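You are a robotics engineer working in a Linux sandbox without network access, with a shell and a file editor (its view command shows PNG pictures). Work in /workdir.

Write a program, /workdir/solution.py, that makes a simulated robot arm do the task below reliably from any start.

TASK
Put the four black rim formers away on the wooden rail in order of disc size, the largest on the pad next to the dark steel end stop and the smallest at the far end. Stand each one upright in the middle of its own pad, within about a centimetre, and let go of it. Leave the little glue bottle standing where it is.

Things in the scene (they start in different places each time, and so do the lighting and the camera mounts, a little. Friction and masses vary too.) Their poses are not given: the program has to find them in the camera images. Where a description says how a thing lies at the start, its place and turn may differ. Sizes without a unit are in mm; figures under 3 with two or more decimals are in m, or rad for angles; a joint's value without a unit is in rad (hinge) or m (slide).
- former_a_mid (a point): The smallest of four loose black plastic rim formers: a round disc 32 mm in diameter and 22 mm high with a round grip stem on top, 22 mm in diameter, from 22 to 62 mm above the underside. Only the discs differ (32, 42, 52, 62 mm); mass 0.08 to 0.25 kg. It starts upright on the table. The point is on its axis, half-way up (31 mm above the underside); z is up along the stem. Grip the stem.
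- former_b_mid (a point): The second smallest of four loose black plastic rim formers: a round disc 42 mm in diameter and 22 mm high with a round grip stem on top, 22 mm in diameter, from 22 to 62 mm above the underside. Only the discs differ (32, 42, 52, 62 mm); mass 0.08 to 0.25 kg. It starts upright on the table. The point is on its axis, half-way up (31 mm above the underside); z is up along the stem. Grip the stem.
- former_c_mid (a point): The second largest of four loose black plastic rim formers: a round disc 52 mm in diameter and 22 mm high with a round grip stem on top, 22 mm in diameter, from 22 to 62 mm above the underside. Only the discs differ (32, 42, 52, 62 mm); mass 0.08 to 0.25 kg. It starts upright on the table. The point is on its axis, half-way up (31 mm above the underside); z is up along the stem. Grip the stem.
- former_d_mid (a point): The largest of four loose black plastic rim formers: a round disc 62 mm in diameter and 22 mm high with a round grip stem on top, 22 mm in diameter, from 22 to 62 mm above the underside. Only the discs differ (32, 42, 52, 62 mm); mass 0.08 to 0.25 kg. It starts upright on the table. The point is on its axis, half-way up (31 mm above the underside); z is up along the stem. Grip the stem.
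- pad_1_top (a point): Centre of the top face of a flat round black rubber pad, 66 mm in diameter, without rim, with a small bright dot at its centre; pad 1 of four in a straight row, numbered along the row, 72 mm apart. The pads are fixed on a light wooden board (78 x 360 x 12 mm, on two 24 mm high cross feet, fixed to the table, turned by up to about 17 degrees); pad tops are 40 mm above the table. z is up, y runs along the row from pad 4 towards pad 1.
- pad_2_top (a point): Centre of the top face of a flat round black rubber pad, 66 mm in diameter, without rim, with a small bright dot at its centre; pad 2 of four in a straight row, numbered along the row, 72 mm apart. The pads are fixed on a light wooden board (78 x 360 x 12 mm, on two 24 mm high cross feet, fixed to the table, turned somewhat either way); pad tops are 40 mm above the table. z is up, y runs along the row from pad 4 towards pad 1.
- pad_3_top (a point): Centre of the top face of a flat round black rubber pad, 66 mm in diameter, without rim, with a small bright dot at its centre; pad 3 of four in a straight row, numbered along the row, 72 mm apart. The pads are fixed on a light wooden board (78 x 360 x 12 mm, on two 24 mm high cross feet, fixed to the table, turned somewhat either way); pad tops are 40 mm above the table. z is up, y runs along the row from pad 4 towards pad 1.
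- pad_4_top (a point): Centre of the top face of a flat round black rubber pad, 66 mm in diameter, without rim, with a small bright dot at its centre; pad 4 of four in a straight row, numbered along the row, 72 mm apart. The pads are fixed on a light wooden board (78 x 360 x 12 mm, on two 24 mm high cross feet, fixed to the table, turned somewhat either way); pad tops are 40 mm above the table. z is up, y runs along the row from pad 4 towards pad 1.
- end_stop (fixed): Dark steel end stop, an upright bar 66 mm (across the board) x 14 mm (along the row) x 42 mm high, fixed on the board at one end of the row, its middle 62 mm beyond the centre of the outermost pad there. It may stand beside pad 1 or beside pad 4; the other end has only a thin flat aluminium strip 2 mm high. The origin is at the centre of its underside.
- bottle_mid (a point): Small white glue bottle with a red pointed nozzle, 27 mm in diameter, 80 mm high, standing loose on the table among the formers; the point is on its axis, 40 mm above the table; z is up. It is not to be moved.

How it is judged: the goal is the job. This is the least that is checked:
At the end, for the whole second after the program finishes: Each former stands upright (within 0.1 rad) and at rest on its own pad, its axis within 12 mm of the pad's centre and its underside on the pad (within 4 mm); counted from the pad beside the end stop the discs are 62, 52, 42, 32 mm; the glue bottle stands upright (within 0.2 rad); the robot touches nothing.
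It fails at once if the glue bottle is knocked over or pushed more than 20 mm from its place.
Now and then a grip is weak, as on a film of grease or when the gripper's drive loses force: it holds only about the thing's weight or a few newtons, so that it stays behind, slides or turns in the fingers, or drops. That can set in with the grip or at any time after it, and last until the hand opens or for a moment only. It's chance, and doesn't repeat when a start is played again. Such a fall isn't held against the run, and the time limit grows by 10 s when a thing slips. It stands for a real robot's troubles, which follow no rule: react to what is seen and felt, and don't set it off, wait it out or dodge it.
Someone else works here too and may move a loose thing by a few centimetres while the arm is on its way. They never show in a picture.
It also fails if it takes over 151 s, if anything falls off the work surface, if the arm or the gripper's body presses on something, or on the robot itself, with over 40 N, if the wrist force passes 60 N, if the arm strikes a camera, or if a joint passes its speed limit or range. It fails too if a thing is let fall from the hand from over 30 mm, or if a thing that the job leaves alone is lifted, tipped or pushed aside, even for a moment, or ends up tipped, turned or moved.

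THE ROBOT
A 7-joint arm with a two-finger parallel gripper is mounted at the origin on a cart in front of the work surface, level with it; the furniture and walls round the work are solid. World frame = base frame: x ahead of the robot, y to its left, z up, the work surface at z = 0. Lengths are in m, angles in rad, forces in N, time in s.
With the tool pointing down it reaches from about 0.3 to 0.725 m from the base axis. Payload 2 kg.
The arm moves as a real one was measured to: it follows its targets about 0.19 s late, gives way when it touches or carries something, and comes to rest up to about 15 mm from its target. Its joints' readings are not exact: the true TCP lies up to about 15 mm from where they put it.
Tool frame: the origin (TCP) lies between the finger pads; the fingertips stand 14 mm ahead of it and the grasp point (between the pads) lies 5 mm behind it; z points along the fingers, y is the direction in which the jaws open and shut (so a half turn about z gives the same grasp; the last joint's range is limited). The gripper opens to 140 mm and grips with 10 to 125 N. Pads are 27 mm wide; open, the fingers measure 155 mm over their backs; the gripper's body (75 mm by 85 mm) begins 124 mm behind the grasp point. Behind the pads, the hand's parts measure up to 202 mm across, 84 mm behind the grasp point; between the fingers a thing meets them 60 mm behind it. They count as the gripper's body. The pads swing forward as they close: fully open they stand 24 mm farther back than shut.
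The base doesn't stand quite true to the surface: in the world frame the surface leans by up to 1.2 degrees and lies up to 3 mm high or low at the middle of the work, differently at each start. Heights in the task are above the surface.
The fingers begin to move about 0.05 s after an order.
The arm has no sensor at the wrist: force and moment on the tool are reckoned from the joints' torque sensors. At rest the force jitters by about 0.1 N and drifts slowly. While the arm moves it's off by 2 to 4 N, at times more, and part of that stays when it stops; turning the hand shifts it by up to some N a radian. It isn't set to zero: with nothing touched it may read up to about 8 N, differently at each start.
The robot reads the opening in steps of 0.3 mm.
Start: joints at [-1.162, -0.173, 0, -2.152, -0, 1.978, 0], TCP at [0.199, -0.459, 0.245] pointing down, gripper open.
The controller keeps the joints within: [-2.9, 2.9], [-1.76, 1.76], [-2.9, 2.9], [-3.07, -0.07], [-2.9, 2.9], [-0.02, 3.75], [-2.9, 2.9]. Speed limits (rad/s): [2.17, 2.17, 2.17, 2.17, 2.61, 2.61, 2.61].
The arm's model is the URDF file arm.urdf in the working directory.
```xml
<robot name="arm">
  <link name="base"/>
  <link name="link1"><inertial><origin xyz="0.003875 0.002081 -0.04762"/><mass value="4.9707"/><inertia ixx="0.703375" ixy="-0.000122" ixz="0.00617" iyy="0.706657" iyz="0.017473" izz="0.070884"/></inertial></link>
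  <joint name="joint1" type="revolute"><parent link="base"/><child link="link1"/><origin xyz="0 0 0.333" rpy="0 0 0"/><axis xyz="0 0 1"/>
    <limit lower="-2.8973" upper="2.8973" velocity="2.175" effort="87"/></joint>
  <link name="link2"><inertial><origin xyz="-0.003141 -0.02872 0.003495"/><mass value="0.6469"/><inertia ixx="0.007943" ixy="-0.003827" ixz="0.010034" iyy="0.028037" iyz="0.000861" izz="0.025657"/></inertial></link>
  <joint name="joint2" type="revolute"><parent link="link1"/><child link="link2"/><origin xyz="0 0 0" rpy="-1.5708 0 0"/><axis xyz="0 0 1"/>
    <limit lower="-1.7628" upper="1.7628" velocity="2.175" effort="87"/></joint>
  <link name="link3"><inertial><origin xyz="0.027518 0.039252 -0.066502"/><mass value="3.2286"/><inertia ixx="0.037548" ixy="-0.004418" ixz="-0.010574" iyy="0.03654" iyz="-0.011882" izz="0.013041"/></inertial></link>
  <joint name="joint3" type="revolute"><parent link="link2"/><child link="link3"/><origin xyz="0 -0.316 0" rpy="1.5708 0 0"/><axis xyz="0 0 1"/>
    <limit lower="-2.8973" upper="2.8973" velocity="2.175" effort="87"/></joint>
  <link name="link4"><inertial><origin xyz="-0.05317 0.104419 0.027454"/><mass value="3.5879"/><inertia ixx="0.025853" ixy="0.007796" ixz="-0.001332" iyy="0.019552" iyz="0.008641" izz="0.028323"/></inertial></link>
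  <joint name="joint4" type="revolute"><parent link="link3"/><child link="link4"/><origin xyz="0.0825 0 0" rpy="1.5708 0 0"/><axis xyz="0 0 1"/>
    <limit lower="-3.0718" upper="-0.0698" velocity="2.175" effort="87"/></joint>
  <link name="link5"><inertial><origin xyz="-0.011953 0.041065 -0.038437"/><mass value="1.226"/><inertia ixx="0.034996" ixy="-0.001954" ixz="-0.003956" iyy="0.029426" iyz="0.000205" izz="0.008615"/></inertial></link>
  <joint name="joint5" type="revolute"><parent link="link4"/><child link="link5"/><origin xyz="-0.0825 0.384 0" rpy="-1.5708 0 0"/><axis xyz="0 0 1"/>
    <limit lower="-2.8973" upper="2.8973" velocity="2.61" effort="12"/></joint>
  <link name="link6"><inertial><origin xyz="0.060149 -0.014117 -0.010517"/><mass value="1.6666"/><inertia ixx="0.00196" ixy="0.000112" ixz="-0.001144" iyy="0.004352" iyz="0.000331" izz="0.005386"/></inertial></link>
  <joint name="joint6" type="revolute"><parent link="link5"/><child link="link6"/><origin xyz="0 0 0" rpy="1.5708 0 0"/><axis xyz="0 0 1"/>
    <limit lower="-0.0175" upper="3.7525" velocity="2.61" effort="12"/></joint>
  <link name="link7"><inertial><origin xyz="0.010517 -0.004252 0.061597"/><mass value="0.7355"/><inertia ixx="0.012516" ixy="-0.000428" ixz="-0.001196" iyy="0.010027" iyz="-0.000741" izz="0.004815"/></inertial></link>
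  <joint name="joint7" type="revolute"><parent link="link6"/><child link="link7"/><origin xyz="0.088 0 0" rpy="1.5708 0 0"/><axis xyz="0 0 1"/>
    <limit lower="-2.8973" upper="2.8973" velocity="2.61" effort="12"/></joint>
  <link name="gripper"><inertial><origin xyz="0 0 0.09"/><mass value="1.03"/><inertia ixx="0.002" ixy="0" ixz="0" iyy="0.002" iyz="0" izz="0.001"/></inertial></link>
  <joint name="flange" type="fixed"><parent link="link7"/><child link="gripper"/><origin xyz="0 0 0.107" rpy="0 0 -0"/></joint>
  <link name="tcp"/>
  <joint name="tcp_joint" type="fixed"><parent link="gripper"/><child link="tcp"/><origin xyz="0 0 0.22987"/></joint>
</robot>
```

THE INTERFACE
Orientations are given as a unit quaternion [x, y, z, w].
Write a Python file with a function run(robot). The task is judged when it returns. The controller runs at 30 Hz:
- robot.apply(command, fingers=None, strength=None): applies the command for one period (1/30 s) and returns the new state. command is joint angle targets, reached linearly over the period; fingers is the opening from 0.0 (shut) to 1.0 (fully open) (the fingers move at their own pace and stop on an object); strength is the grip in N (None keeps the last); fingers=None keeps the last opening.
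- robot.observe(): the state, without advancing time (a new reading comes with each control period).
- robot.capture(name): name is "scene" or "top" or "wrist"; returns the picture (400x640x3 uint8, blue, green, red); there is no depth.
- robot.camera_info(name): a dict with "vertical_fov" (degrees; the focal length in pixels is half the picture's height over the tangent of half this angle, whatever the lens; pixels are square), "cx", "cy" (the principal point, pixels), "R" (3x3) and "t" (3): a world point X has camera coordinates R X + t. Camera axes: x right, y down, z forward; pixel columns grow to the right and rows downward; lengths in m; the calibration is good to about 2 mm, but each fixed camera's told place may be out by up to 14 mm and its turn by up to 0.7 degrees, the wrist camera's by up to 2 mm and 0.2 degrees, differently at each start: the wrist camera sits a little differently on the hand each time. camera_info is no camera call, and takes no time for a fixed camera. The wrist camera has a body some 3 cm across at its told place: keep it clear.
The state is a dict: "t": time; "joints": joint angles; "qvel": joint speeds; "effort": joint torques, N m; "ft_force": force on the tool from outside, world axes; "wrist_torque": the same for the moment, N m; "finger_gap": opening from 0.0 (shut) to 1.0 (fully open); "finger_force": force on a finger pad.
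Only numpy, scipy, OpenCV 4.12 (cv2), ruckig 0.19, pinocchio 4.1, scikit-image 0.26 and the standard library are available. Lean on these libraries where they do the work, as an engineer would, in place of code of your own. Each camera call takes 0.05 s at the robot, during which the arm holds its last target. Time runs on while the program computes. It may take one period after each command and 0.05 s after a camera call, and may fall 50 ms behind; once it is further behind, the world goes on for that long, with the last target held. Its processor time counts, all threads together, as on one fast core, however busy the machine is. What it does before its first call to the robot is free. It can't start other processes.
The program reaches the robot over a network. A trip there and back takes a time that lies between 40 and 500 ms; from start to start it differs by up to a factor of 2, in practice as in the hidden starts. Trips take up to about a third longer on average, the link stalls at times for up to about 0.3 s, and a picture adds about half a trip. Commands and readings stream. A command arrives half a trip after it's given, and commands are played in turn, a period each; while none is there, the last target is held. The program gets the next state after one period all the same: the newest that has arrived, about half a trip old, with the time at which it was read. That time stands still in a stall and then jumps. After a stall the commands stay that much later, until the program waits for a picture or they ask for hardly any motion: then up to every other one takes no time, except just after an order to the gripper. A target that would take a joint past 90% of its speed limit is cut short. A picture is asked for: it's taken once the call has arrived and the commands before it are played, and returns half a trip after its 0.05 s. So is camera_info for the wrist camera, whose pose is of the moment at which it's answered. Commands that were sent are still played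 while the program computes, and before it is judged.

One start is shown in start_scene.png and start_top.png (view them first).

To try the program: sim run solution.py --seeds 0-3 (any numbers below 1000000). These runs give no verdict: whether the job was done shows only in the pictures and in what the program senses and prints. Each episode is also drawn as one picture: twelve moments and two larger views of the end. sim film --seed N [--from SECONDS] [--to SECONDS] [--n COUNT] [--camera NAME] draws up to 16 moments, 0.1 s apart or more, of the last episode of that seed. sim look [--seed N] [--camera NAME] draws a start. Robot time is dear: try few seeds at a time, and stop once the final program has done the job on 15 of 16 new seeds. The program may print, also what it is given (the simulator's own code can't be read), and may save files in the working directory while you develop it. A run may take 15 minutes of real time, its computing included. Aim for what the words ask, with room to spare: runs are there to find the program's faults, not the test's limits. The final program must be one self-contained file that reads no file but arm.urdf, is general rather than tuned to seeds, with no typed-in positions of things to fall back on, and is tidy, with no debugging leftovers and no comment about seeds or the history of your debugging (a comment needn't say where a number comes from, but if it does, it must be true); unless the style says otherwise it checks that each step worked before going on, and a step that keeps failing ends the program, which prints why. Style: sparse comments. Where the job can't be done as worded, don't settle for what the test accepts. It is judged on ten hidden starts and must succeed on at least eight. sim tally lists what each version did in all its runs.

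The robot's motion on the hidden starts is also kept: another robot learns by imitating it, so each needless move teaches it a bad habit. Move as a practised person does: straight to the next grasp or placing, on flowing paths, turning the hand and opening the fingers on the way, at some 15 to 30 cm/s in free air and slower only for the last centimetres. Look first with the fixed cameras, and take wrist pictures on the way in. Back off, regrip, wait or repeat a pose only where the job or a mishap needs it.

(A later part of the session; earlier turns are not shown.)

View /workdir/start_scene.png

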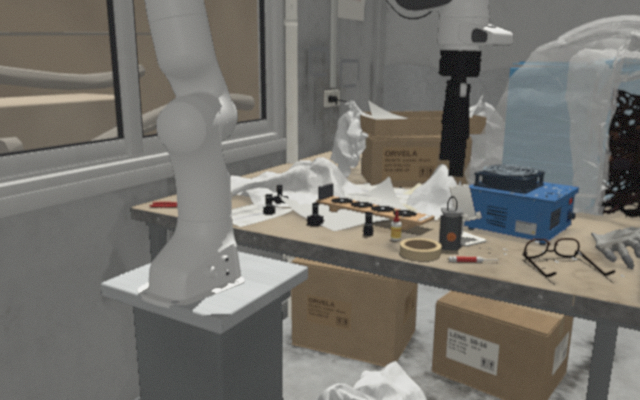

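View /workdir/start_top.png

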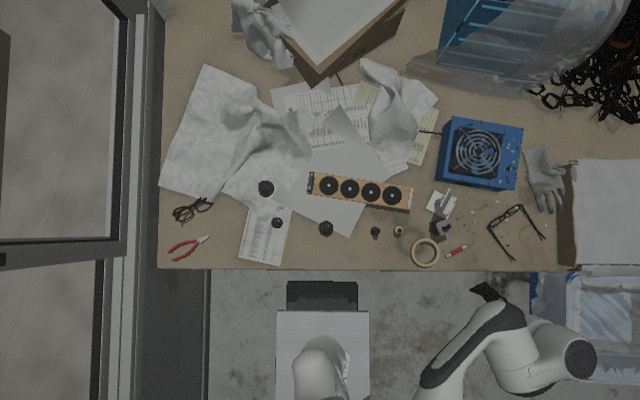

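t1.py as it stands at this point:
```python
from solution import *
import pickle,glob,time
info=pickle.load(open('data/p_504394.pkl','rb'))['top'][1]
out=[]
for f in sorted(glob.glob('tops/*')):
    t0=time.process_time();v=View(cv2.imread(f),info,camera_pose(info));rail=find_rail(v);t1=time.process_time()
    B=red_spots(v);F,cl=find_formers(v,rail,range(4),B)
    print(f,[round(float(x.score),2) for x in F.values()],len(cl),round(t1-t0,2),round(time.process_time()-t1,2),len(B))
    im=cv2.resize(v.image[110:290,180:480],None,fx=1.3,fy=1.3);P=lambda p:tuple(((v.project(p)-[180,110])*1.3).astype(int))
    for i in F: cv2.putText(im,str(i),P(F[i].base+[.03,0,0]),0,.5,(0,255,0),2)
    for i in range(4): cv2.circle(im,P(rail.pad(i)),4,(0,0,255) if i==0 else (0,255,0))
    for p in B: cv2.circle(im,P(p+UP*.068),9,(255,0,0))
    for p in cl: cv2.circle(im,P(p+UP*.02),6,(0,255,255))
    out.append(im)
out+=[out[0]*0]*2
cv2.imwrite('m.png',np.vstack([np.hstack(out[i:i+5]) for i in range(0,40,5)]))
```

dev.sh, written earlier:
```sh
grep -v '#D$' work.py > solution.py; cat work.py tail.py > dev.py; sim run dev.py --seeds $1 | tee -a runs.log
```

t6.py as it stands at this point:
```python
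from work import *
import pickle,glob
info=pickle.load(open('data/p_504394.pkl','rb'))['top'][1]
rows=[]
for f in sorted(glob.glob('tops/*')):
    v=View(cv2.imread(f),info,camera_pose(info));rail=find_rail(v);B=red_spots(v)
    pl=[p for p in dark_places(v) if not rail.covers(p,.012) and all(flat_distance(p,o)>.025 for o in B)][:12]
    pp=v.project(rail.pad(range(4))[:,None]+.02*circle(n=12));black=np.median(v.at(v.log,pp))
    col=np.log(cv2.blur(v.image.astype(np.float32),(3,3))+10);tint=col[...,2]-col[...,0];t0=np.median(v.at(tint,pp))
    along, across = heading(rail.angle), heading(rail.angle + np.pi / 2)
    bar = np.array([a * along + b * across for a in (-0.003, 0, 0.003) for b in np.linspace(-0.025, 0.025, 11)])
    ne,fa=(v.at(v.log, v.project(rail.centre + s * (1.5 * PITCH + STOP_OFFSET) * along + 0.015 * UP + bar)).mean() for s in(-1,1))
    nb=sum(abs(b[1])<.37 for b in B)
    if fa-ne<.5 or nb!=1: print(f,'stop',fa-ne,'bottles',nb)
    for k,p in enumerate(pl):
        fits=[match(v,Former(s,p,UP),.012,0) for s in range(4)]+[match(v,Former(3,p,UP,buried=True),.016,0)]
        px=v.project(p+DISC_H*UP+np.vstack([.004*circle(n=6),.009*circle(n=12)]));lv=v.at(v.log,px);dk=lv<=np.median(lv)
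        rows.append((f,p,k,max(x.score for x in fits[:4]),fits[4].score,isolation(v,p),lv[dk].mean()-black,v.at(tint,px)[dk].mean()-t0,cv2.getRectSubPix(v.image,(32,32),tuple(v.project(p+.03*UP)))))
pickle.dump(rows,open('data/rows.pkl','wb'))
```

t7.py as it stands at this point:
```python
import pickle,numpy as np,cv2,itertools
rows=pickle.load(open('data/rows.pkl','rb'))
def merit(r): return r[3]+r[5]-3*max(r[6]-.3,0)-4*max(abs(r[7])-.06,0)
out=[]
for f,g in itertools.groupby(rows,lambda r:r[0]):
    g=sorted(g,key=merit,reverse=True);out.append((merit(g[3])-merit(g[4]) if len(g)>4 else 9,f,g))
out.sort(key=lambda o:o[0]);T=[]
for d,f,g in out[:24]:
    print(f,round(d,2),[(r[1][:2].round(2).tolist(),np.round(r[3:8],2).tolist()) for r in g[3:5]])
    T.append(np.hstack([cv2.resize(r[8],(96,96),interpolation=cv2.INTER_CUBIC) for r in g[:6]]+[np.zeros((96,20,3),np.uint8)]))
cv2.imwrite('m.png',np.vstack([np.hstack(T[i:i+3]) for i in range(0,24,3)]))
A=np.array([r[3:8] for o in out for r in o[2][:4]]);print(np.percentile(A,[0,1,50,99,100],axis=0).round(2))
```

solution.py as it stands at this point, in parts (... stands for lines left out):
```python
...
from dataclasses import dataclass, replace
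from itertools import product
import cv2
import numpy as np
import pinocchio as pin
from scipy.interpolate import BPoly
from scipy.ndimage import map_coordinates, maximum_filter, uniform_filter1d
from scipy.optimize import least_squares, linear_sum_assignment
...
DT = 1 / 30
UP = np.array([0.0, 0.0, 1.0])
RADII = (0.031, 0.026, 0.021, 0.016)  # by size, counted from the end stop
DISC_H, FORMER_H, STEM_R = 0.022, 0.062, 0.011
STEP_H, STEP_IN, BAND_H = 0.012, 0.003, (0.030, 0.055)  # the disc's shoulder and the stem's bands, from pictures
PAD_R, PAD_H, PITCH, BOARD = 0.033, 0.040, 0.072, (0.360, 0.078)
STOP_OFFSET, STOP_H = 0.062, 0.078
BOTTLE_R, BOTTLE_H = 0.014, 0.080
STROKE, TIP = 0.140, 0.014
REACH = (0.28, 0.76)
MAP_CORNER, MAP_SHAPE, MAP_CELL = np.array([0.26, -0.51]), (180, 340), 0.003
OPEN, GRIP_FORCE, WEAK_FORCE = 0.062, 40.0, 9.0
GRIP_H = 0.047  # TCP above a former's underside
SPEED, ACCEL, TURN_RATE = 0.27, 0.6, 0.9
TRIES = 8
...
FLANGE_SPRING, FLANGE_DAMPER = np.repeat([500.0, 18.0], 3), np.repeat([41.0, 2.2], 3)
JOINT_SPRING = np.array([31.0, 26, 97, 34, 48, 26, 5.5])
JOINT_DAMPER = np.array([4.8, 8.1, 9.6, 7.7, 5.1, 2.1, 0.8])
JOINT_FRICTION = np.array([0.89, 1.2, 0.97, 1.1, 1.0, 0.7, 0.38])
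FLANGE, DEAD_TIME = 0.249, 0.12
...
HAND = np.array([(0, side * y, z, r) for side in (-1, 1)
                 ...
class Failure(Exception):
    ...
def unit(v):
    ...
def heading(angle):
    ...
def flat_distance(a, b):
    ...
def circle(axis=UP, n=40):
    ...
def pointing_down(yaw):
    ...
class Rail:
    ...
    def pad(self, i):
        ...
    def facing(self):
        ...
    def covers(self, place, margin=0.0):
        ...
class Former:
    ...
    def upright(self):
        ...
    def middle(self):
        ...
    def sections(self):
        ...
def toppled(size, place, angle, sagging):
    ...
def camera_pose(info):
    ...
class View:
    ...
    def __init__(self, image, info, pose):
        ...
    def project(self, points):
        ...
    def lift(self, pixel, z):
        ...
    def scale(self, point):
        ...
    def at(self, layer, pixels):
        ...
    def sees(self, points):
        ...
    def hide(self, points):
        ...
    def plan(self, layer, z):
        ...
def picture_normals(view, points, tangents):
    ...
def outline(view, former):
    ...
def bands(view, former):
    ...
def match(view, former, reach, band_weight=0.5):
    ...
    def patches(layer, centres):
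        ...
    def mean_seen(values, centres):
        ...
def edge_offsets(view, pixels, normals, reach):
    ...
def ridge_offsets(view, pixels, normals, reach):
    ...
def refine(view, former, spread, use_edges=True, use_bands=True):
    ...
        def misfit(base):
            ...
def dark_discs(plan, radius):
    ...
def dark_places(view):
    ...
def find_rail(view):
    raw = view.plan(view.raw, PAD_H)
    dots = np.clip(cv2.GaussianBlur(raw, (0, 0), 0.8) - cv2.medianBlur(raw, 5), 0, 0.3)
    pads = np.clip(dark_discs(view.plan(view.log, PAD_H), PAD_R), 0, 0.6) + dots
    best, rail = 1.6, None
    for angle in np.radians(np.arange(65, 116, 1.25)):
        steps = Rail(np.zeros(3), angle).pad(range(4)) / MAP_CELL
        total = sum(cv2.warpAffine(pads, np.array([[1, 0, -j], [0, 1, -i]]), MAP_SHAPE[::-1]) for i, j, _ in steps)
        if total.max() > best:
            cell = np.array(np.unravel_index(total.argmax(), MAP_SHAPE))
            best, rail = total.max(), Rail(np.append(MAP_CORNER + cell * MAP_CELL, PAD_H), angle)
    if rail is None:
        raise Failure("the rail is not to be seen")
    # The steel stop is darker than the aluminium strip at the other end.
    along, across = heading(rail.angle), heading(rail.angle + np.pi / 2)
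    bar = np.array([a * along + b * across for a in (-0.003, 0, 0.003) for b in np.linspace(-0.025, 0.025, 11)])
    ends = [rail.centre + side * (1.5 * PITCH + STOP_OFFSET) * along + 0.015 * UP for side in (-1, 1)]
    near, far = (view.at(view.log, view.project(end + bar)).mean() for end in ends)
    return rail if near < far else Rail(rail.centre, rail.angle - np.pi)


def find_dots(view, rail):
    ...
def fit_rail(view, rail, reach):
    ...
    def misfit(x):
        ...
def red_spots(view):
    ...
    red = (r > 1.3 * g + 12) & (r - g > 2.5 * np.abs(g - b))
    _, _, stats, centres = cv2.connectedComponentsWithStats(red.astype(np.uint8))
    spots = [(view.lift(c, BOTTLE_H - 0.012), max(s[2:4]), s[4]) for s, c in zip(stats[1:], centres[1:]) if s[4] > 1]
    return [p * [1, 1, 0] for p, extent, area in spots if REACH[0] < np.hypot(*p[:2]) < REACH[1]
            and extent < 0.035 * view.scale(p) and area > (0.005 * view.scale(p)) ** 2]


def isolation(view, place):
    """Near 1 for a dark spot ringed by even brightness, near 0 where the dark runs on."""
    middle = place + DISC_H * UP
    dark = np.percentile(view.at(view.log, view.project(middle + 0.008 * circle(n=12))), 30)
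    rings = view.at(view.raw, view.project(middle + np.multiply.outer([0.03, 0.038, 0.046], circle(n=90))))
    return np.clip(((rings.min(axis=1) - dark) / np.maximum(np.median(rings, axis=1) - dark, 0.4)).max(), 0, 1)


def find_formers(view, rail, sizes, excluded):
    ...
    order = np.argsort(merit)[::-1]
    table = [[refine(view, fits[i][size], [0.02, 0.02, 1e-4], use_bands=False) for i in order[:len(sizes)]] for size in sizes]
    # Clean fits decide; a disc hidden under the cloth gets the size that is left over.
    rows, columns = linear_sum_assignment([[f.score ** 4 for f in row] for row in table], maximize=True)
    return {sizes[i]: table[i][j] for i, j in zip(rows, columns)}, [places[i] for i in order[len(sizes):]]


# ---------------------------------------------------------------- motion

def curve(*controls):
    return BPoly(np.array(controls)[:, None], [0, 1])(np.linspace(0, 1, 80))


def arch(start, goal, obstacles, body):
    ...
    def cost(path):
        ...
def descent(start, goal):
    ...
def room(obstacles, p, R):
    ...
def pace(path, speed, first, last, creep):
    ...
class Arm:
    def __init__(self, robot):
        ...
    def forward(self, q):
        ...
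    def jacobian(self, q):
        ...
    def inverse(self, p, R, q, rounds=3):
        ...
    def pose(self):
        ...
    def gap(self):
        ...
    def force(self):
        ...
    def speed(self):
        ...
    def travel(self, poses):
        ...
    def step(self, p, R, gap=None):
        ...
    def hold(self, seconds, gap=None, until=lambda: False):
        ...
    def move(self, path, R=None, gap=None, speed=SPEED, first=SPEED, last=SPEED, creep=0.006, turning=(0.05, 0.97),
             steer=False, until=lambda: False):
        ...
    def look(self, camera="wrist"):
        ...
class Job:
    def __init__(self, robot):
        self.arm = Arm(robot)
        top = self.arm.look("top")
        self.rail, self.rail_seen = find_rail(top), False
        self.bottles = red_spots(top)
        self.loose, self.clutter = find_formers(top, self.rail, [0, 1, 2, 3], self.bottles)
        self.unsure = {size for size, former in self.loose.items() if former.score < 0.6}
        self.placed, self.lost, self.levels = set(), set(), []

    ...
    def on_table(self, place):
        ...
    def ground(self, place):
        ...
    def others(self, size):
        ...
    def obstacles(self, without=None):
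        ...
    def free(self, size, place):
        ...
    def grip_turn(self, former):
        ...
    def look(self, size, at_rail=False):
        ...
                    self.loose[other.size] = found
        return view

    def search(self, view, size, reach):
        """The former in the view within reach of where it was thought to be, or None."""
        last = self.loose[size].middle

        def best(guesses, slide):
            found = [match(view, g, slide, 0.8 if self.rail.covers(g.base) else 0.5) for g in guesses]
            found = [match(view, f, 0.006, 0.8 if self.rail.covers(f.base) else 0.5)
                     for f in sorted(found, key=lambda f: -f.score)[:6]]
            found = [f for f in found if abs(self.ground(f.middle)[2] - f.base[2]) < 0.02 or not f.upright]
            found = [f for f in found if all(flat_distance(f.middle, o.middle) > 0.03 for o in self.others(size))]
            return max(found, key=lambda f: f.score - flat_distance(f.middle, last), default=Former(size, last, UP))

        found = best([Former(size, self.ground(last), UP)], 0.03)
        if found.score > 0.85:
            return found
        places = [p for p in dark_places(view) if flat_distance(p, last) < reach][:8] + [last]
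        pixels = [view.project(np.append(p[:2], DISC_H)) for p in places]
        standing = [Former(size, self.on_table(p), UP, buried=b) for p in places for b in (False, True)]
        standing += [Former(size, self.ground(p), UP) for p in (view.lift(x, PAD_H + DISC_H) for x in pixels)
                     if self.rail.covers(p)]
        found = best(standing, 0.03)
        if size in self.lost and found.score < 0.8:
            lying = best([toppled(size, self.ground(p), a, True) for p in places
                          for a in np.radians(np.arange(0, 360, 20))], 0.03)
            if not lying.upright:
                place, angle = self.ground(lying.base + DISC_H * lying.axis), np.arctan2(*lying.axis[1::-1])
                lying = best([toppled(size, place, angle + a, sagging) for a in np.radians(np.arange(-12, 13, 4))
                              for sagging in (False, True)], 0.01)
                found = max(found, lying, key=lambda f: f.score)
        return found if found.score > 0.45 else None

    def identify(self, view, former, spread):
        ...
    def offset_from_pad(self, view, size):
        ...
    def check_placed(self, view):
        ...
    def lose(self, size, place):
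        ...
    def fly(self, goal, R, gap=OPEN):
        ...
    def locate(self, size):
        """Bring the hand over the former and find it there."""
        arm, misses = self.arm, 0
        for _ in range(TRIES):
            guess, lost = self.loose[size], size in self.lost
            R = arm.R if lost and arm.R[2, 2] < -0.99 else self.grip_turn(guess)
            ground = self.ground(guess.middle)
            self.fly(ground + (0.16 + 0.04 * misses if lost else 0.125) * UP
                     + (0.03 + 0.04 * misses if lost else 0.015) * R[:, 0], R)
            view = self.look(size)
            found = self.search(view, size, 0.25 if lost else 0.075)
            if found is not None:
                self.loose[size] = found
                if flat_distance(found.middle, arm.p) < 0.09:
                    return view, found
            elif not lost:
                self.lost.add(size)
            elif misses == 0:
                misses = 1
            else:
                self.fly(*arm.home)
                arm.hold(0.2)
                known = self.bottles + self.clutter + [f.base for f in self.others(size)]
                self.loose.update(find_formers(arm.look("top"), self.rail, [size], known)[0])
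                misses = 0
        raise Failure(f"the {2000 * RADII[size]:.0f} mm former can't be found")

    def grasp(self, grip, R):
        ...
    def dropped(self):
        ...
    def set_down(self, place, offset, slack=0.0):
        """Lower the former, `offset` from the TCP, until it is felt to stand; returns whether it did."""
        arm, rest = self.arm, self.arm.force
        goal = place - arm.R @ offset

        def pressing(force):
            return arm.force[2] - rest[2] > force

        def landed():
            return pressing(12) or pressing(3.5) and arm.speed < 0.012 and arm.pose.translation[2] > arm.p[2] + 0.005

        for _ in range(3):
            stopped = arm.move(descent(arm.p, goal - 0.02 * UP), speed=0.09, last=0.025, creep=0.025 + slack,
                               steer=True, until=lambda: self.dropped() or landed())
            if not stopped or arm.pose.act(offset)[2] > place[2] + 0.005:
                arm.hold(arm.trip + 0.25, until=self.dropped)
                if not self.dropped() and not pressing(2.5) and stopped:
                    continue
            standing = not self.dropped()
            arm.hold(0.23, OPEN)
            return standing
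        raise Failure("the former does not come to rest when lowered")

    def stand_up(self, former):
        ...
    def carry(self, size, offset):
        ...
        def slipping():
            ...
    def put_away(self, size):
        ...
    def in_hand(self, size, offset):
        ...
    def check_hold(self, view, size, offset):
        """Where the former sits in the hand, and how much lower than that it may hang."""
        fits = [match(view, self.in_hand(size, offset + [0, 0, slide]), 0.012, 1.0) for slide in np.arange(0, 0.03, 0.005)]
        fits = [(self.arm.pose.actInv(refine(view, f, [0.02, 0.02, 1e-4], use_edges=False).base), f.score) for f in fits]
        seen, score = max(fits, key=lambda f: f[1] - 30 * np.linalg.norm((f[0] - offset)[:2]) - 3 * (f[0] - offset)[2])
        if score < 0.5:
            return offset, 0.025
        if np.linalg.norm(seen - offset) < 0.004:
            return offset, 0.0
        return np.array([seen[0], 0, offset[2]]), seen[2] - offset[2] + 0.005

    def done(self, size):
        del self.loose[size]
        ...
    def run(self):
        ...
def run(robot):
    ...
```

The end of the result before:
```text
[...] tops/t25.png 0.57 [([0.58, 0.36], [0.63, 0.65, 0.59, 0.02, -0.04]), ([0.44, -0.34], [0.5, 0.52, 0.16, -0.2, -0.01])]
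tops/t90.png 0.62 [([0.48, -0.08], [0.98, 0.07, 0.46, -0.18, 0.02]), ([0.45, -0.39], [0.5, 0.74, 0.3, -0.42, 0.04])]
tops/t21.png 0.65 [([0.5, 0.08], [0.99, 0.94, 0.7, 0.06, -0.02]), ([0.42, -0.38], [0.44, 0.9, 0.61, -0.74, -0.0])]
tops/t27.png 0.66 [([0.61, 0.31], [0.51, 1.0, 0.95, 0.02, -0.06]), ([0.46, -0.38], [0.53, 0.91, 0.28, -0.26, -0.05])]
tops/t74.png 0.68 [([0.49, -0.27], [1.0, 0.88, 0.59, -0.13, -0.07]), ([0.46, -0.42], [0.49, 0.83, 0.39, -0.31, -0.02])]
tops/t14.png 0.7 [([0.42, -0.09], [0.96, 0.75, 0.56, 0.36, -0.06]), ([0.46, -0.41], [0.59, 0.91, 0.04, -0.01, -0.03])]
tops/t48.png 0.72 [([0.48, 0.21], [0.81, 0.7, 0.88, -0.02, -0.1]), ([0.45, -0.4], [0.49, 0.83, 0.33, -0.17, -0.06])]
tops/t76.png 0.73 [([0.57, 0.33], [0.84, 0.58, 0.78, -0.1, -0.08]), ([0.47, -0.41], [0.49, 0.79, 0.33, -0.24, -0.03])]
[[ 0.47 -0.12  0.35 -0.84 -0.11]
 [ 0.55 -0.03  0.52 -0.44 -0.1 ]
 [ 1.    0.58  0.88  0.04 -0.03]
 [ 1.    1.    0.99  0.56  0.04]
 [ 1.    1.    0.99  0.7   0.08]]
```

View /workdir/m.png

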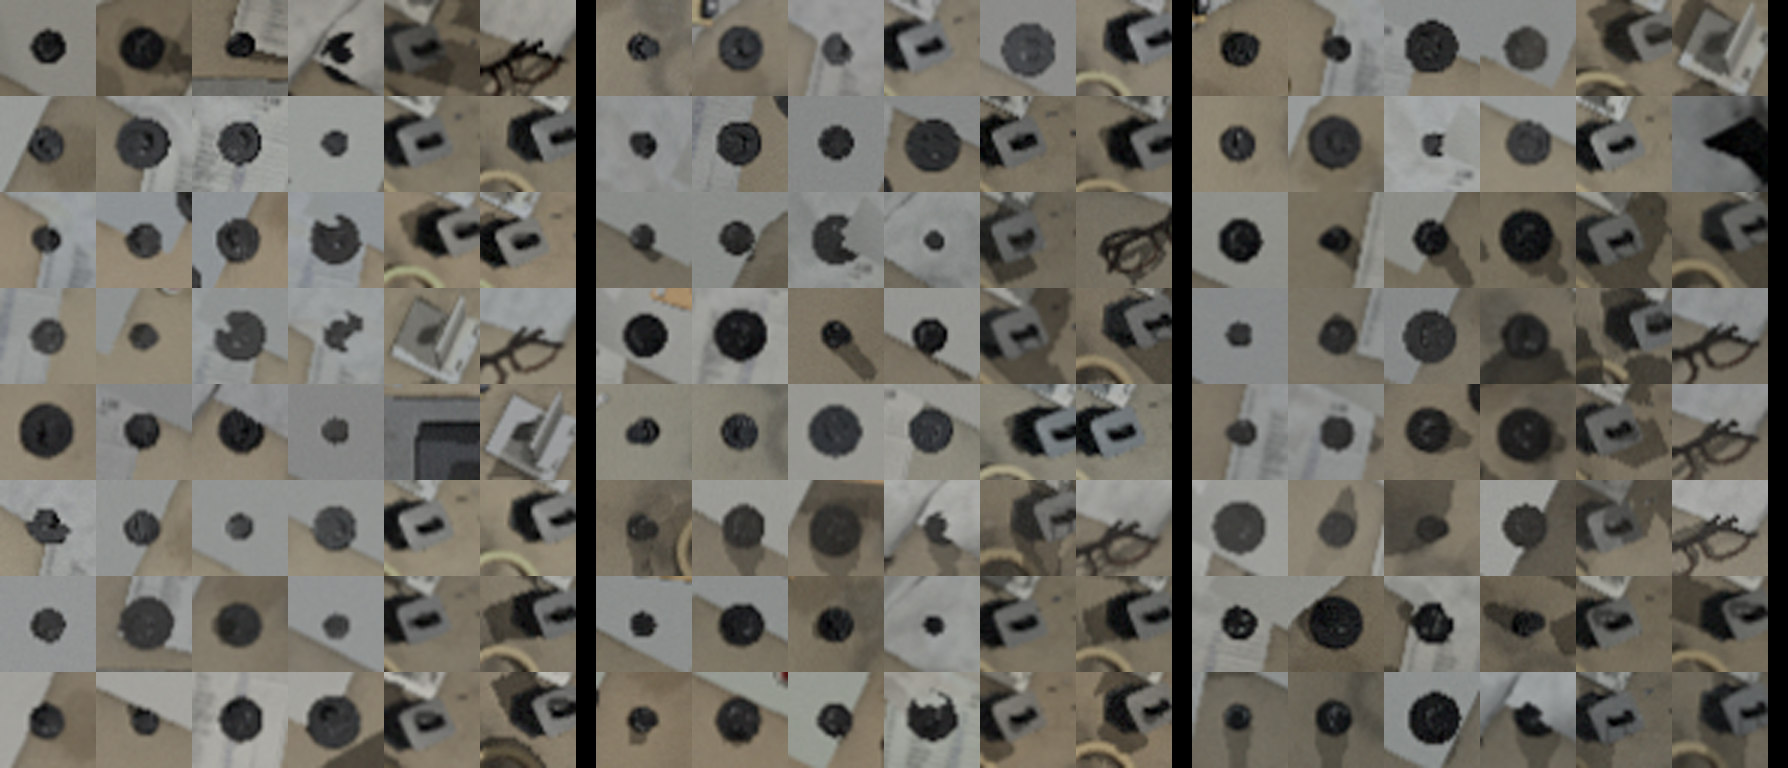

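```bash
cd /workdir; sed -i 's/,cv2.getRectSubPix(v.image,(32,32),tuple(v.project(p+.03\*UP)))))/,cv2.getRectSubPix(v.image,(32,32),tuple(v.project(p+.03*UP))),np.median(v.at(v.log,v.project(p+DISC_H*UP+.036*circle())))-np.median(v.plan(v.log,0))))/' t6.py; python t6.py >/dev/null
sed -i 's/^def merit.*/def merit(r): return 1.5*r[3]+r[5]+r[9]-4*max(r[7]-.08,0)/; s/np.round(r\[3:8\],2)/np.round([*r[3:8],r[9]],2)/' t7.py; python t7.py | cut -c1-170 | head -12
python - <<'E'
from work import *
import pickle
info=pickle.load(open('data/p_504394.pkl','rb'))['top'][1];T=[]
for n in (94,92,35,81,63,75):
    v=View(cv2.imread('tops/t%d.png'%n),info,camera_pose(info));r=find_rail(v);im=v.image.copy();cv2.circle(im,tuple(v.project(r.pad(0)).astype(int)),4,(0,0,255))
    T.append(cv2.resize(cv2.getRectSubPix(im,(150,70),tuple(v.project(r.centre))),(596,280),interpolation=cv2.INTER_CUBIC))
cv2.imwrite('m.png',np.vstack([cv2.imread('m.png'),np.hstack(T[:3]),np.hstack(T[3:])]))
E
```

View /workdir/m.png

```text
tops/t49.png 0.15 [([0.45, -0.29], [0.65, 0.37, 0.43, -0.21, 0.03, -0.26]), ([0.55, 0.42], [0.65, 0.75, 0.05, -0.15, 0.07, -0.03])]
tops/t23.png 0.65 [([0.6, 0.36], [0.73, 0.79, 0.53, -0.07, -0.07, 0.26]), ([0.49, -0.1], [0.7, 0.75, 0.46, 0.81, 0.17, 0.06])]
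tops/t72.png 0.66 [([0.38, -0.2], [0.9, 0.18, 0.7, -0.31, 0.01, -0.51]), ([0.55, 0.45], [0.58, 0.74, 0.07, -0.13, 0.03, -0.05])]
tops/t90.png 0.78 [([0.49, -0.25], [0.95, 0.51, 0.54, -0.3, 0.04, -0.33]), ([0.55, 0.45], [0.56, 0.62, 0.06, -0.13, 0.04, -0.05])]
tops/t98.png 0.79 [([0.5, 0.23], [0.74, 0.59, 0.76, 0.12, -0.03, 0.09]), ([0.54, -0.38], [0.41, 0.87, 0.69, 0.15, 0.05, -0.14])]
tops/t25.png 0.79 [([0.51, -0.15], [0.91, 0.01, 0.54, -0.1, 0.01, -0.3]), ([0.56, 0.44], [0.52, 0.63, 0.07, -0.13, 0.01, -0.04])]
tops/t38.png 0.83 [([0.56, 0.26], [0.52, 1.0, 0.95, 0.02, -0.03, 0.08]), ([0.53, 0.43], [0.68, 0.78, 0.0, -0.22, 0.07, -0.05])]
tops/t74.png 0.83 [([0.49, -0.27], [1.0, 0.88, 0.59, -0.13, -0.07, -0.2]), ([0.46, -0.42], [0.49, 0.83, 0.39, -0.31, -0.02, -0.06])]
tops/t40.png 0.84 [([0.55, 0.31], [0.69, 0.67, 0.72, 0.17, -0.02, 0.02]), ([0.55, 0.42], [0.63, 0.68, 0.03, -0.16, 0.08, -0.04])]
tops/t96.png 0.87 [([0.6, 0.3], [0.49, 1.0, 0.92, 0.02, -0.03, 0.2]), ([0.53, 0.5], [0.8, 0.59, 0.08, -0.25, 0.14, -0.06])]
tops/t60.png 0.88 [([0.45, -0.23], [1.0, 0.32, 0.72, -0.21, -0.03, -0.28]), ([0.45, -0.42], [0.46, 0.84, 0.74, -0.44, -0.05, -0.36])]
tops/t34.png 0.89 [([0.59, 0.32], [0.47, 1.0, 0.86, 0.03, -0.02, 0.12]), ([0.55, 0.44], [0.56, 0.65, 0.0, -0.12, 0.06, -0.04])]
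```

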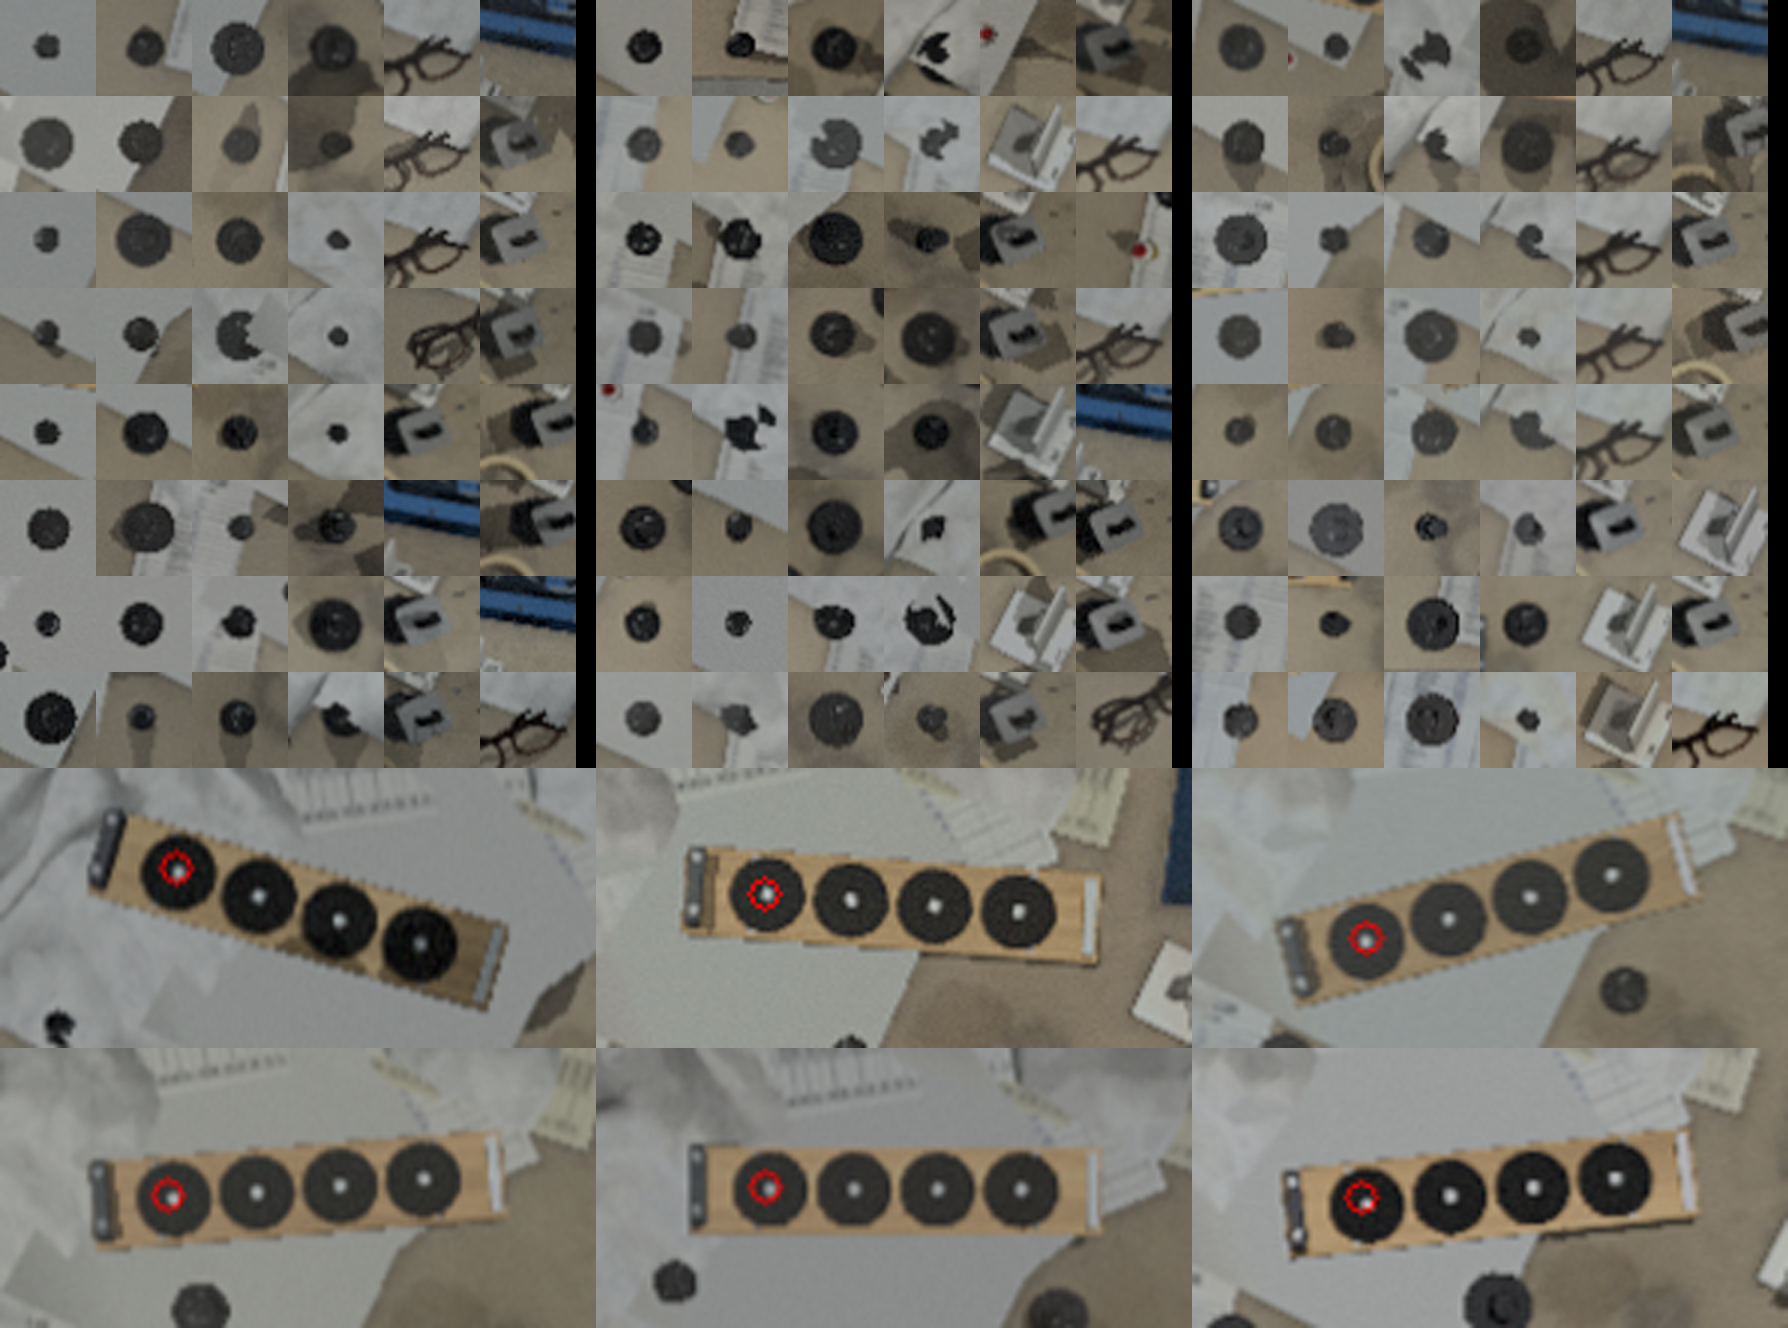

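```bash
cd /workdir; cat > ed.py <<'E'
s=open('work.py').read()
def sub(a,b,new):
    global s
    i=s.index(a);j=s.index(b,i) if b else len(s);s=s[:i]+new+s[j:]
def rep(a,b):
    global s
    assert a in s,a
    s=s.replace(a,b)
def save(): open('work.py','w').write(s)
E
python - <<'E'
from ed import *
rep("for b in np.linspace(-0.025, 0.025, 11)])","for b in np.linspace(-0.014, 0.014, 9)])")
sub("def isolation","# ---------------------------------------------------------------- motion",'''def blob_looks(view, place):
    """Of a dark blob: its log brightness, its warmth of colour, how fully it is ringed by even
    brightness (0 to 1), and the log brightness of that ring."""
    middle = place + DISC_H * UP
    pixels = view.project(middle + np.vstack([0.004 * circle(n=6), 0.009 * circle(n=12)]))
    levels = view.at(view.log, pixels)
    dark, pixels = np.percentile(levels, 30), pixels[levels <= np.median(levels)]
    blue, red = (view.at(view.image[..., c], pixels).mean() + 10 for c in (0, 2))
    rings = view.at(view.raw, view.project(middle + np.multiply.outer([0.03, 0.038, 0.046], circle(n=90))))
    ringed = ((rings.min(axis=1) - dark) / np.maximum(np.median(rings, axis=1) - dark, 0.4)).max()
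    return dark, np.log(red / blue), np.clip(ringed, 0, 1), np.median(rings[1])


def find_formers(view, rail, sizes, excluded):
    """From the top camera: a former for each size, the runners-up, and the places of other black things."""
    places = [p for p in dark_places(view) if not rail.covers(p, 0.012)
              and all(flat_distance(p, other) > 0.025 for other in excluded)][:12]
    if len(places) < len(sizes):
        raise Failure("not all of the formers are to be seen")
    fits = [[match(view, Former(size, p, UP), 0.012, 0) for size in range(4)] for p in places]
    dark, warmth, ringed, around = np.array([blob_looks(view, p) for p in places]).T
    black, neutral = np.median([blob_looks(view, p)[:2] for p in rail.pad(range(4)) + 0.018 * heading(rail.angle)], axis=0)
    # Shadows are brownish; a former with a ragged outline stands in white cloth.
    merit = (1.5 * np.array([max(f.score for f in row) for row in fits]) + ringed
             + np.maximum(around - np.median(view.plan(view.log, 0)), -0.1) - 4 * np.maximum(warmth - neutral - 0.08, 0))
    chosen, rest = np.split(np.argsort(-merit), [len(sizes)])
    table = [[refine(view, fits[i][size], [0.02, 0.02, 1e-4], use_bands=False) for i in chosen] for size in sizes]
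    # Clean fits decide; a disc hidden under the cloth gets the size that is left over.
    rows, columns = linear_sum_assignment([[f.score ** 4 for f in row] for row in table], maximize=True)
    return ({sizes[i]: table[i][j] for i, j in zip(rows, columns)}, [places[i] for i in rest[:2]],
            [places[i] for i in rest if dark[i] < black + 0.3])


''')
rep("self.loose, self.clutter = find","self.loose, self.spares, self.clutter = find")
rep("self.placed, self.lost, self.levels = set(), set(), []","self.placed, self.seen, self.lost, self.levels = set(), set(), set(), []")
sub("        def best(guesses","        found = best([Former(size, self.ground(last)",'''        def slid(former, reach):
            return match(view, former, reach, 1.0 if former.upright and self.rail.covers(former.base) else 0.5)

        def possible(f):
            return (all(flat_distance(f.middle, p) > 0.028 for p in self.bottles + [o.base for o in self.others(size)])
                    and (not f.upright or abs(self.ground(f.base)[2] - f.base[2]) < 0.02))

        def best(guesses, slide):
            found = sorted(filter(possible, (slid(g, slide) for g in guesses)), key=lambda f: -f.score)
            found = filter(possible, (slid(f, 0.006) for f in found[:6]))
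            return max(found, key=lambda f: f.score - flat_distance(f.middle, last), default=Former(size, last, UP))

''')
rep("return found if found.score > 0.45 else None","return found if found.score > (0.65 if self.rail.covers(found.base) else 0.55) else None")
sub("            self.fly(ground + (0.16","            view = self.look(size)",'''            height, beyond = ((0.16, 0.02), (0.22, 0.08))[misses] if lost else (0.125, 0.015)
            self.fly(ground + height * UP + beyond * R[:, 0], R)
''')
rep('''                self.loose[size] = found
                if flat''','''                self.loose[size], misses = found, 0
                self.seen.add(size)
                if flat''')
rep('''            else:
                self.fly(*arm.home)''','''            elif size not in self.seen and self.spares:
                self.loose[size], misses = Former(size, self.spares.pop(0), UP), 0
                self.clutter = [p for p in self.clutter if flat_distance(p, self.loose[size].base) > 0.01]
            else:
                self.fly(*arm.home)''')
rep("goal - 0.02 * UP), speed=0.09, last=0.025, creep=0.025 + slack","goal - 0.03 * UP), speed=0.09, last=0.025, creep=0.035 + slack")
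sub("        fits = [match(view, self.in_hand","    def done",'''        fits = [match(view, self.in_hand(size, offset + [0, 0, slide]), 0.012, 1.0)
                for slide in np.arange(0, 0.03, 0.005)]
        fits = [refine(view, f, [0.02, 0.02, 1e-4], use_edges=False) for f in fits if f.score > 0.5]
        if not fits:
            return offset, 0.025
        seen = min((self.arm.pose.actInv(f.base) for f in fits),
                   key=lambda p: np.linalg.norm((p - offset) / [0.003, 0.002, 0.008]))
        print("held", (self.arm.pose.actInv(fits[0].base) - offset) * 1e3, (seen - offset) * 1e3)  #D
        return np.append(seen[:2], offset[2]), 1.3 * (seen[2] - offset[2])

''')
rep('print("found", guess.base, found)','print("found", round(arm.state["t"], 1), size, guess.base, found and (found.base, round(found.score, 2), found.buried, found.axis[2]))')
rep('print("rail", rail.centre, round(rail.angle, 3), np.array(numbers))  #D','numbers and print("rail", rail.centre, round(rail.angle, 3), np.array(numbers))  #D')
save()
E
cat > t1.py <<'E'
from work import *
import pickle,glob
info=pickle.load(open('data/p_504394.pkl','rb'))['top'][1]
for f in sorted(glob.glob('tops/*')):
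    v=View(cv2.imread(f),info,camera_pose(info));rail=find_rail(v);F,sp,cl=find_formers(v,rail,range(4),red_spots(v))
    sc=[x.score for x in F.values()];ys=[x.base[1] for x in F.values()];ins=[p[:2].round(2) for p in cl if -.32<p[1]<.38 and p[0]>.33]
    if sorted(sc)[1]<.6 or min(ys)<-.33 or max(ys)>.37 or ins: print(f,np.round(sc,2),np.round(ys,2),ins)
E
python t1.py; bash dev.sh 23; bash dev.sh 36
```

```text
tops/t100.png [0.69 0.7  0.73 0.91] [ 0.38 -0.12  0.16  0.2 ] []
tops/t106.png [0.89 0.8  0.95 0.63] [-0.07 -0.19  0.02  0.38] []
tops/t30.png [0.79 0.92 0.76 0.96] [ 0.27  0.01 -0.27  0.13] [array([ 0.37, -0.27])]
tops/t32.png [0.87 0.91 0.94 0.84] [-0.1   0.09  0.41  0.23] []
tops/t75.png [0.9  0.93 0.86 0.77] [-0.09  0.14  0.43 -0.16] []
tops/t79.png [0.37 0.92 0.87 0.77] [ 0.24 -0.    0.38 -0.25] []
seed 23: ran (40.88 s, 0.58 s of it while the program computed)
  peaks (forces smoothed over 0.04 s; joint_speed as a share of its limit): {'wrist_N': 9.11, 'joint_speed': 0.38}; upsets: ['former_d was moved 27 mm at 3.3 s']
  printed:
    found 4.8 0 [0.5632 0.3088 0.    ] (array([0.597 , 0.3291, 0.    ]), 0.61, False, np.float64(1.0))
    sizes 0 [0.33 0.3  0.15 0.37]
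    grip 0.021119999999999996 [ 0.7694 -0.2216 45.5704] [0.359 0.435 0.   ]
    rail [ 0.6288 -0.0365  0.051 ] -1.817 [2 3]
    held [-3.4208 -0.3343  0.0105] [-2.2311  0.2483  5.0112]
    down True [-0.2891  1.2715 -6.5825] [ -0.0008  -0.0001 -12.3658] [ 1.0878 -1.1613  0.    ] [-0.1333 -0.5123  9.0265]
    rail [ 0.63   -0.0407  0.0389] -1.819 [1 2 3]
    found 14.5 1 [ 0.5735 -0.3163  0.    ] (array([ 0.5825, -0.3209,  0.0019]), 0.99, False, np.float64(1.0))
    sizes 1 [0.73 0.01 0.04]
    grip 0.02013 [-0.5989  0.337  46.7013] [-0.0843  0.915   0.    ]
    rail [ 0.629  -0.0385  0.0516] -1.818 [2 3]
      on pad 0 0.98 [-2.0965  2.2449]
    held [-1.2705  0.7522  0.0039] [-1.2705  0.7522  0.0039]
    down True [  0.0495   1.0137 -12.1949] [ -0.       0.     -17.2686] [ 0.4401 -2.2271  0.    ] [-1.4288 -0.1501  6.6047]
    found 22.5 2 [0.5333 0.0296 0.0021] (array([0.5333, 0.0296, 0.0021]), 0.97, False, np.float64(1.0))
    sizes 2 [0.81 0.14]
    grip 0.021119999999999996 [ 0.7036  2.0101 45.7521] [-0.837   0.0172  0.    ]
    rail [ 0.6289 -0.0401  0.0516] -1.818 [3]
      on pad 0 1.0 [-2.7074  1.8512]
      on pad 1 0.98 [-2.1046  2.5691]
    held [-2.2076  0.269   0.0121] [-2.2076  0.269   0.0121]
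    down True [ 0.2154  0.5426 -7.3055] [ -0.0001   0.0001 -12.8889] [ 0.0958 -0.7741  0.    ] [-1.277   2.2009  4.0505]
    found 31.4 3 [0.334  0.2728 0.    ] (array([0.3456, 0.2796, 0.0006]), 0.98, False, np.float64(1.0))
    sizes 3 [0.7]
    grip 0.02013 [ 1.5701  0.8937 45.6942] [-0.3248  0.0022  0.    ]
      on pad 0 0.97 [-3.624  -1.3617]
      on pad 1 1.0 [-2.8891  0.2964]
      on pad 2 0.97 [-0.772  -0.5008]
    held [-2.1516 -0.3273  0.0055] [-0.8349  0.3684  5.0078]
    down True [-0.0291 -1.3061 -4.6618] [-0.0002 -0.     -8.2519] [0.6052 3.5077 0.    ] [-0.8051  0.2575  8.2528]
      on pad 0 1.0 [-2.7921 -1.3916]
      on pad 1 1.0 [-2.2582  0.145 ]
      on pad 2 0.98 [-0.3128 -0.7871]
      on pad 3 1.0 [-0.7897 -0.5999]
    All four formers stand on their pads.
    key 14017 trip 0.075
seed 23 drawn, picture: /workdir/pics/film_9_23.png
1 run
seed 36: ran (76.76 s, 5.17 s of it while the program computed)
  peaks (forces smoothed over 0.04 s; joint_speed as a share of its limit): {'wrist_N': 19.91, 'joint_speed': 0.65}
  printed:
    found 4.2 0 [0.3952 0.2134 0.    ] (array([0.4172, 0.2169, 0.    ]), 0.98, False, np.float64(1.0))
    sizes 0 [0.86 0.08 0.07 0.08]
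    grip 0.02013 [ 0.838   1.8049 45.3031] [-0.1616 -1.0456  0.    ]
    The former has slipped out of the hand.
    found 8.8 0 [0.4178 0.2122 0.    ] (array([ 0.4166,  0.2111, -0.    ]), 0.98, False, np.float64(1.0))
    sizes 0 [0.92 0.36 0.12 0.05]
    grip 0.02013 [ 0.6643  1.2259 46.3076] [-0.424  -0.7502  0.    ]
    rail [ 0.6519 -0.0803  0.0357] 1.506 [2 3]
    held [-2.0915 -0.3207  0.0081] [-0.7464  0.3324  4.999 ]
    down True [0.5363 2.7094 4.2251] [-0.004   0.0011 -1.0683] [-0.0721 -2.753   0.    ] [0.7973 0.6642 5.6933]
    found 18.3 1 [ 0.5069  0.1243 -0.    ] (array([ 0.5285,  0.1237, -0.0031]), 0.94, False, np.float64(1.0))
    sizes 1 [0.81 0.48 0.15]
    grip 0.02013 [ 0.2753  1.1377 46.0088] [-0.6271 -0.7187  0.    ]
    rail [ 0.6499 -0.0812  0.0428] 1.502 [0 2 3]
      on pad 0 0.23 [-11.8302  17.7255]
    The 62 mm former is not in the middle of its pad.
    held [-1.8961  0.0614  0.0113] [-1.8961  0.0614  0.0113]
    down True [-0.0224 -1.4288 -5.5461] [  0.       0.0002 -10.7541] [0.7436 2.2194 0.    ] [1.2948 0.5936 4.1318]
    rail [ 0.6505 -0.0838  0.0399] 1.498 [0 2 3]
    lying Former(size=0, base=array([ 0.4436, -0.059 ,  0.0382]), axis=array([ 0.7585,  0.474 , -0.4472]), score=0.8002452850341797, buried=False) Former(size=0, base=array([ 0.4883, -0.0477,  0.0006]), axis=array([0., 0., 1.]), score=0.4958401918411255, buried=True)
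    found 25.9 0 [ 0.6425 -0.1889  0.0428] (array([ 0.4436, -0.059 ,  0.0382]), 0.8, False, np.float64(-0.4472135954999579))
    lying Former(size=0, base=array([ 0.4444, -0.0556,  0.0382]), axis=array([ 0.7585,  0.474 , -0.4472]), score=0.6835281848907471, buried=False) Former(size=0, base=array([ 0.4561, -0.0528,  0.0006]), axis=array([0., 0., 1.]), score=0.5085574984550476, buried=False)
    found 28.5 0 [ 0.4436 -0.059   0.0382] (array([ 0.4444, -0.0556,  0.0382]), 0.68, False, np.float64(-0.4472135954999579))
    The former has toppled: standing it up.
    lying Former(size=0, base=array([ 0.4305, -0.0645,  0.0382]), axis=array([ 0.7585,  0.474 , -0.4472]), score=0.873790979385376, buried=False) Former(size=0, base=array([ 0.4623, -0.037 ,  0.0006]), axis=array([0., 0., 1.]), score=0.5903735160827637, buried=True)
    found 37.2 0 [ 0.4444 -0.0556  0.0382] (array([ 0.4305, -0.0645,  0.0382]), 0.87, False, np.float64(-0.4472135954999579))
    The former has toppled: standing it up.
    The fingers met something on the way down.
    lying Former(size=0, base=array([ 0.4298, -0.0645,  0.0382]), axis=array([ 0.7585,  0.474 , -0.4472]), score=0.7699058651924133, buried=False) Former(size=0, base=array([ 0.4405, -0.0615,  0.0007]), axis=array([0., 0., 1.]), score=0.5551683902740479, buried=False)
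    found 43.7 0 [ 0.4305 -0.0645  0.0382] (array([ 0.4298, -0.0645,  0.0382]), 0.77, False, np.float64(-0.4472135954999579))
    The former has toppled: standing it up.
    The fingers met something on the way down.
    lying Former(size=0, base=array([ 0.4296, -0.0643,  0.0382]), axis=array([ 0.7585,  0.474 , -0.4472]), score=0.7707722783088684, buried=False) Former(size=0, base=array([ 0.441 , -0.0615,  0.0007]), axis=array([0., 0., 1.]), score=0.5143939256668091, buried=False)
    found 50.0 0 [ 0.4298 -0.0645  0.0382] (array([ 0.4296, -0.0643,  0.0382]), 0.77, False, np.float64(-0.4472135954999579))
    The former has toppled: standing it up.
    The fingers met something on the way down.
    lying Former(size=0, base=array([ 0.4301, -0.0656,  0.0382]), axis=array([ 0.7585,  0.474 , -0.4472]), score=0.7758272290229797, buried=False) Former(size=0, base=array([ 0.4407, -0.0615,  0.0007]), axis=array([0., 0., 1.]), score=0.5331332087516785, buried=False)
    found 56.2 0 [ 0.4296 -0.0643  0.0382] (array([ 0.4301, -0.0656,  0.0382]), 0.78, False, np.float64(-0.4472135954999579))
    The former has toppled: standing it up.
    The fingers met something on the way down.
    lying Former(size=0, base=array([ 0.4307, -0.0646,  0.0382]), axis=array([ 0.7585,  0.474 , -0.4472]), score=0.746759295463562, buried=False) Former(size=0, base=array([ 0.4404, -0.0614,  0.0007]), axis=array([0., 0., 1.]), score=0.5045855641365051, buried=False)
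    found 62.4 0 [ 0.4301 -0.0656  0.0382] (array([ 0.4307, -0.0646,  0.0382]), 0.75, False, np.float64(-0.4472135954999579))
    The former has toppled: standing it up.
    down True [ 0.3724  0.2019 -2.1697] [ 0.      0.     -8.1426] [1.0354 1.0835 0.    ] [-2.0658 -1.6061  6.0679]
    Stopped: the 62 mm former could not be put away in 8 tries
    key 452531 trip 0.0667
seed 36 drawn, picture: /workdir/pics/film_10_36.png
1 run
```

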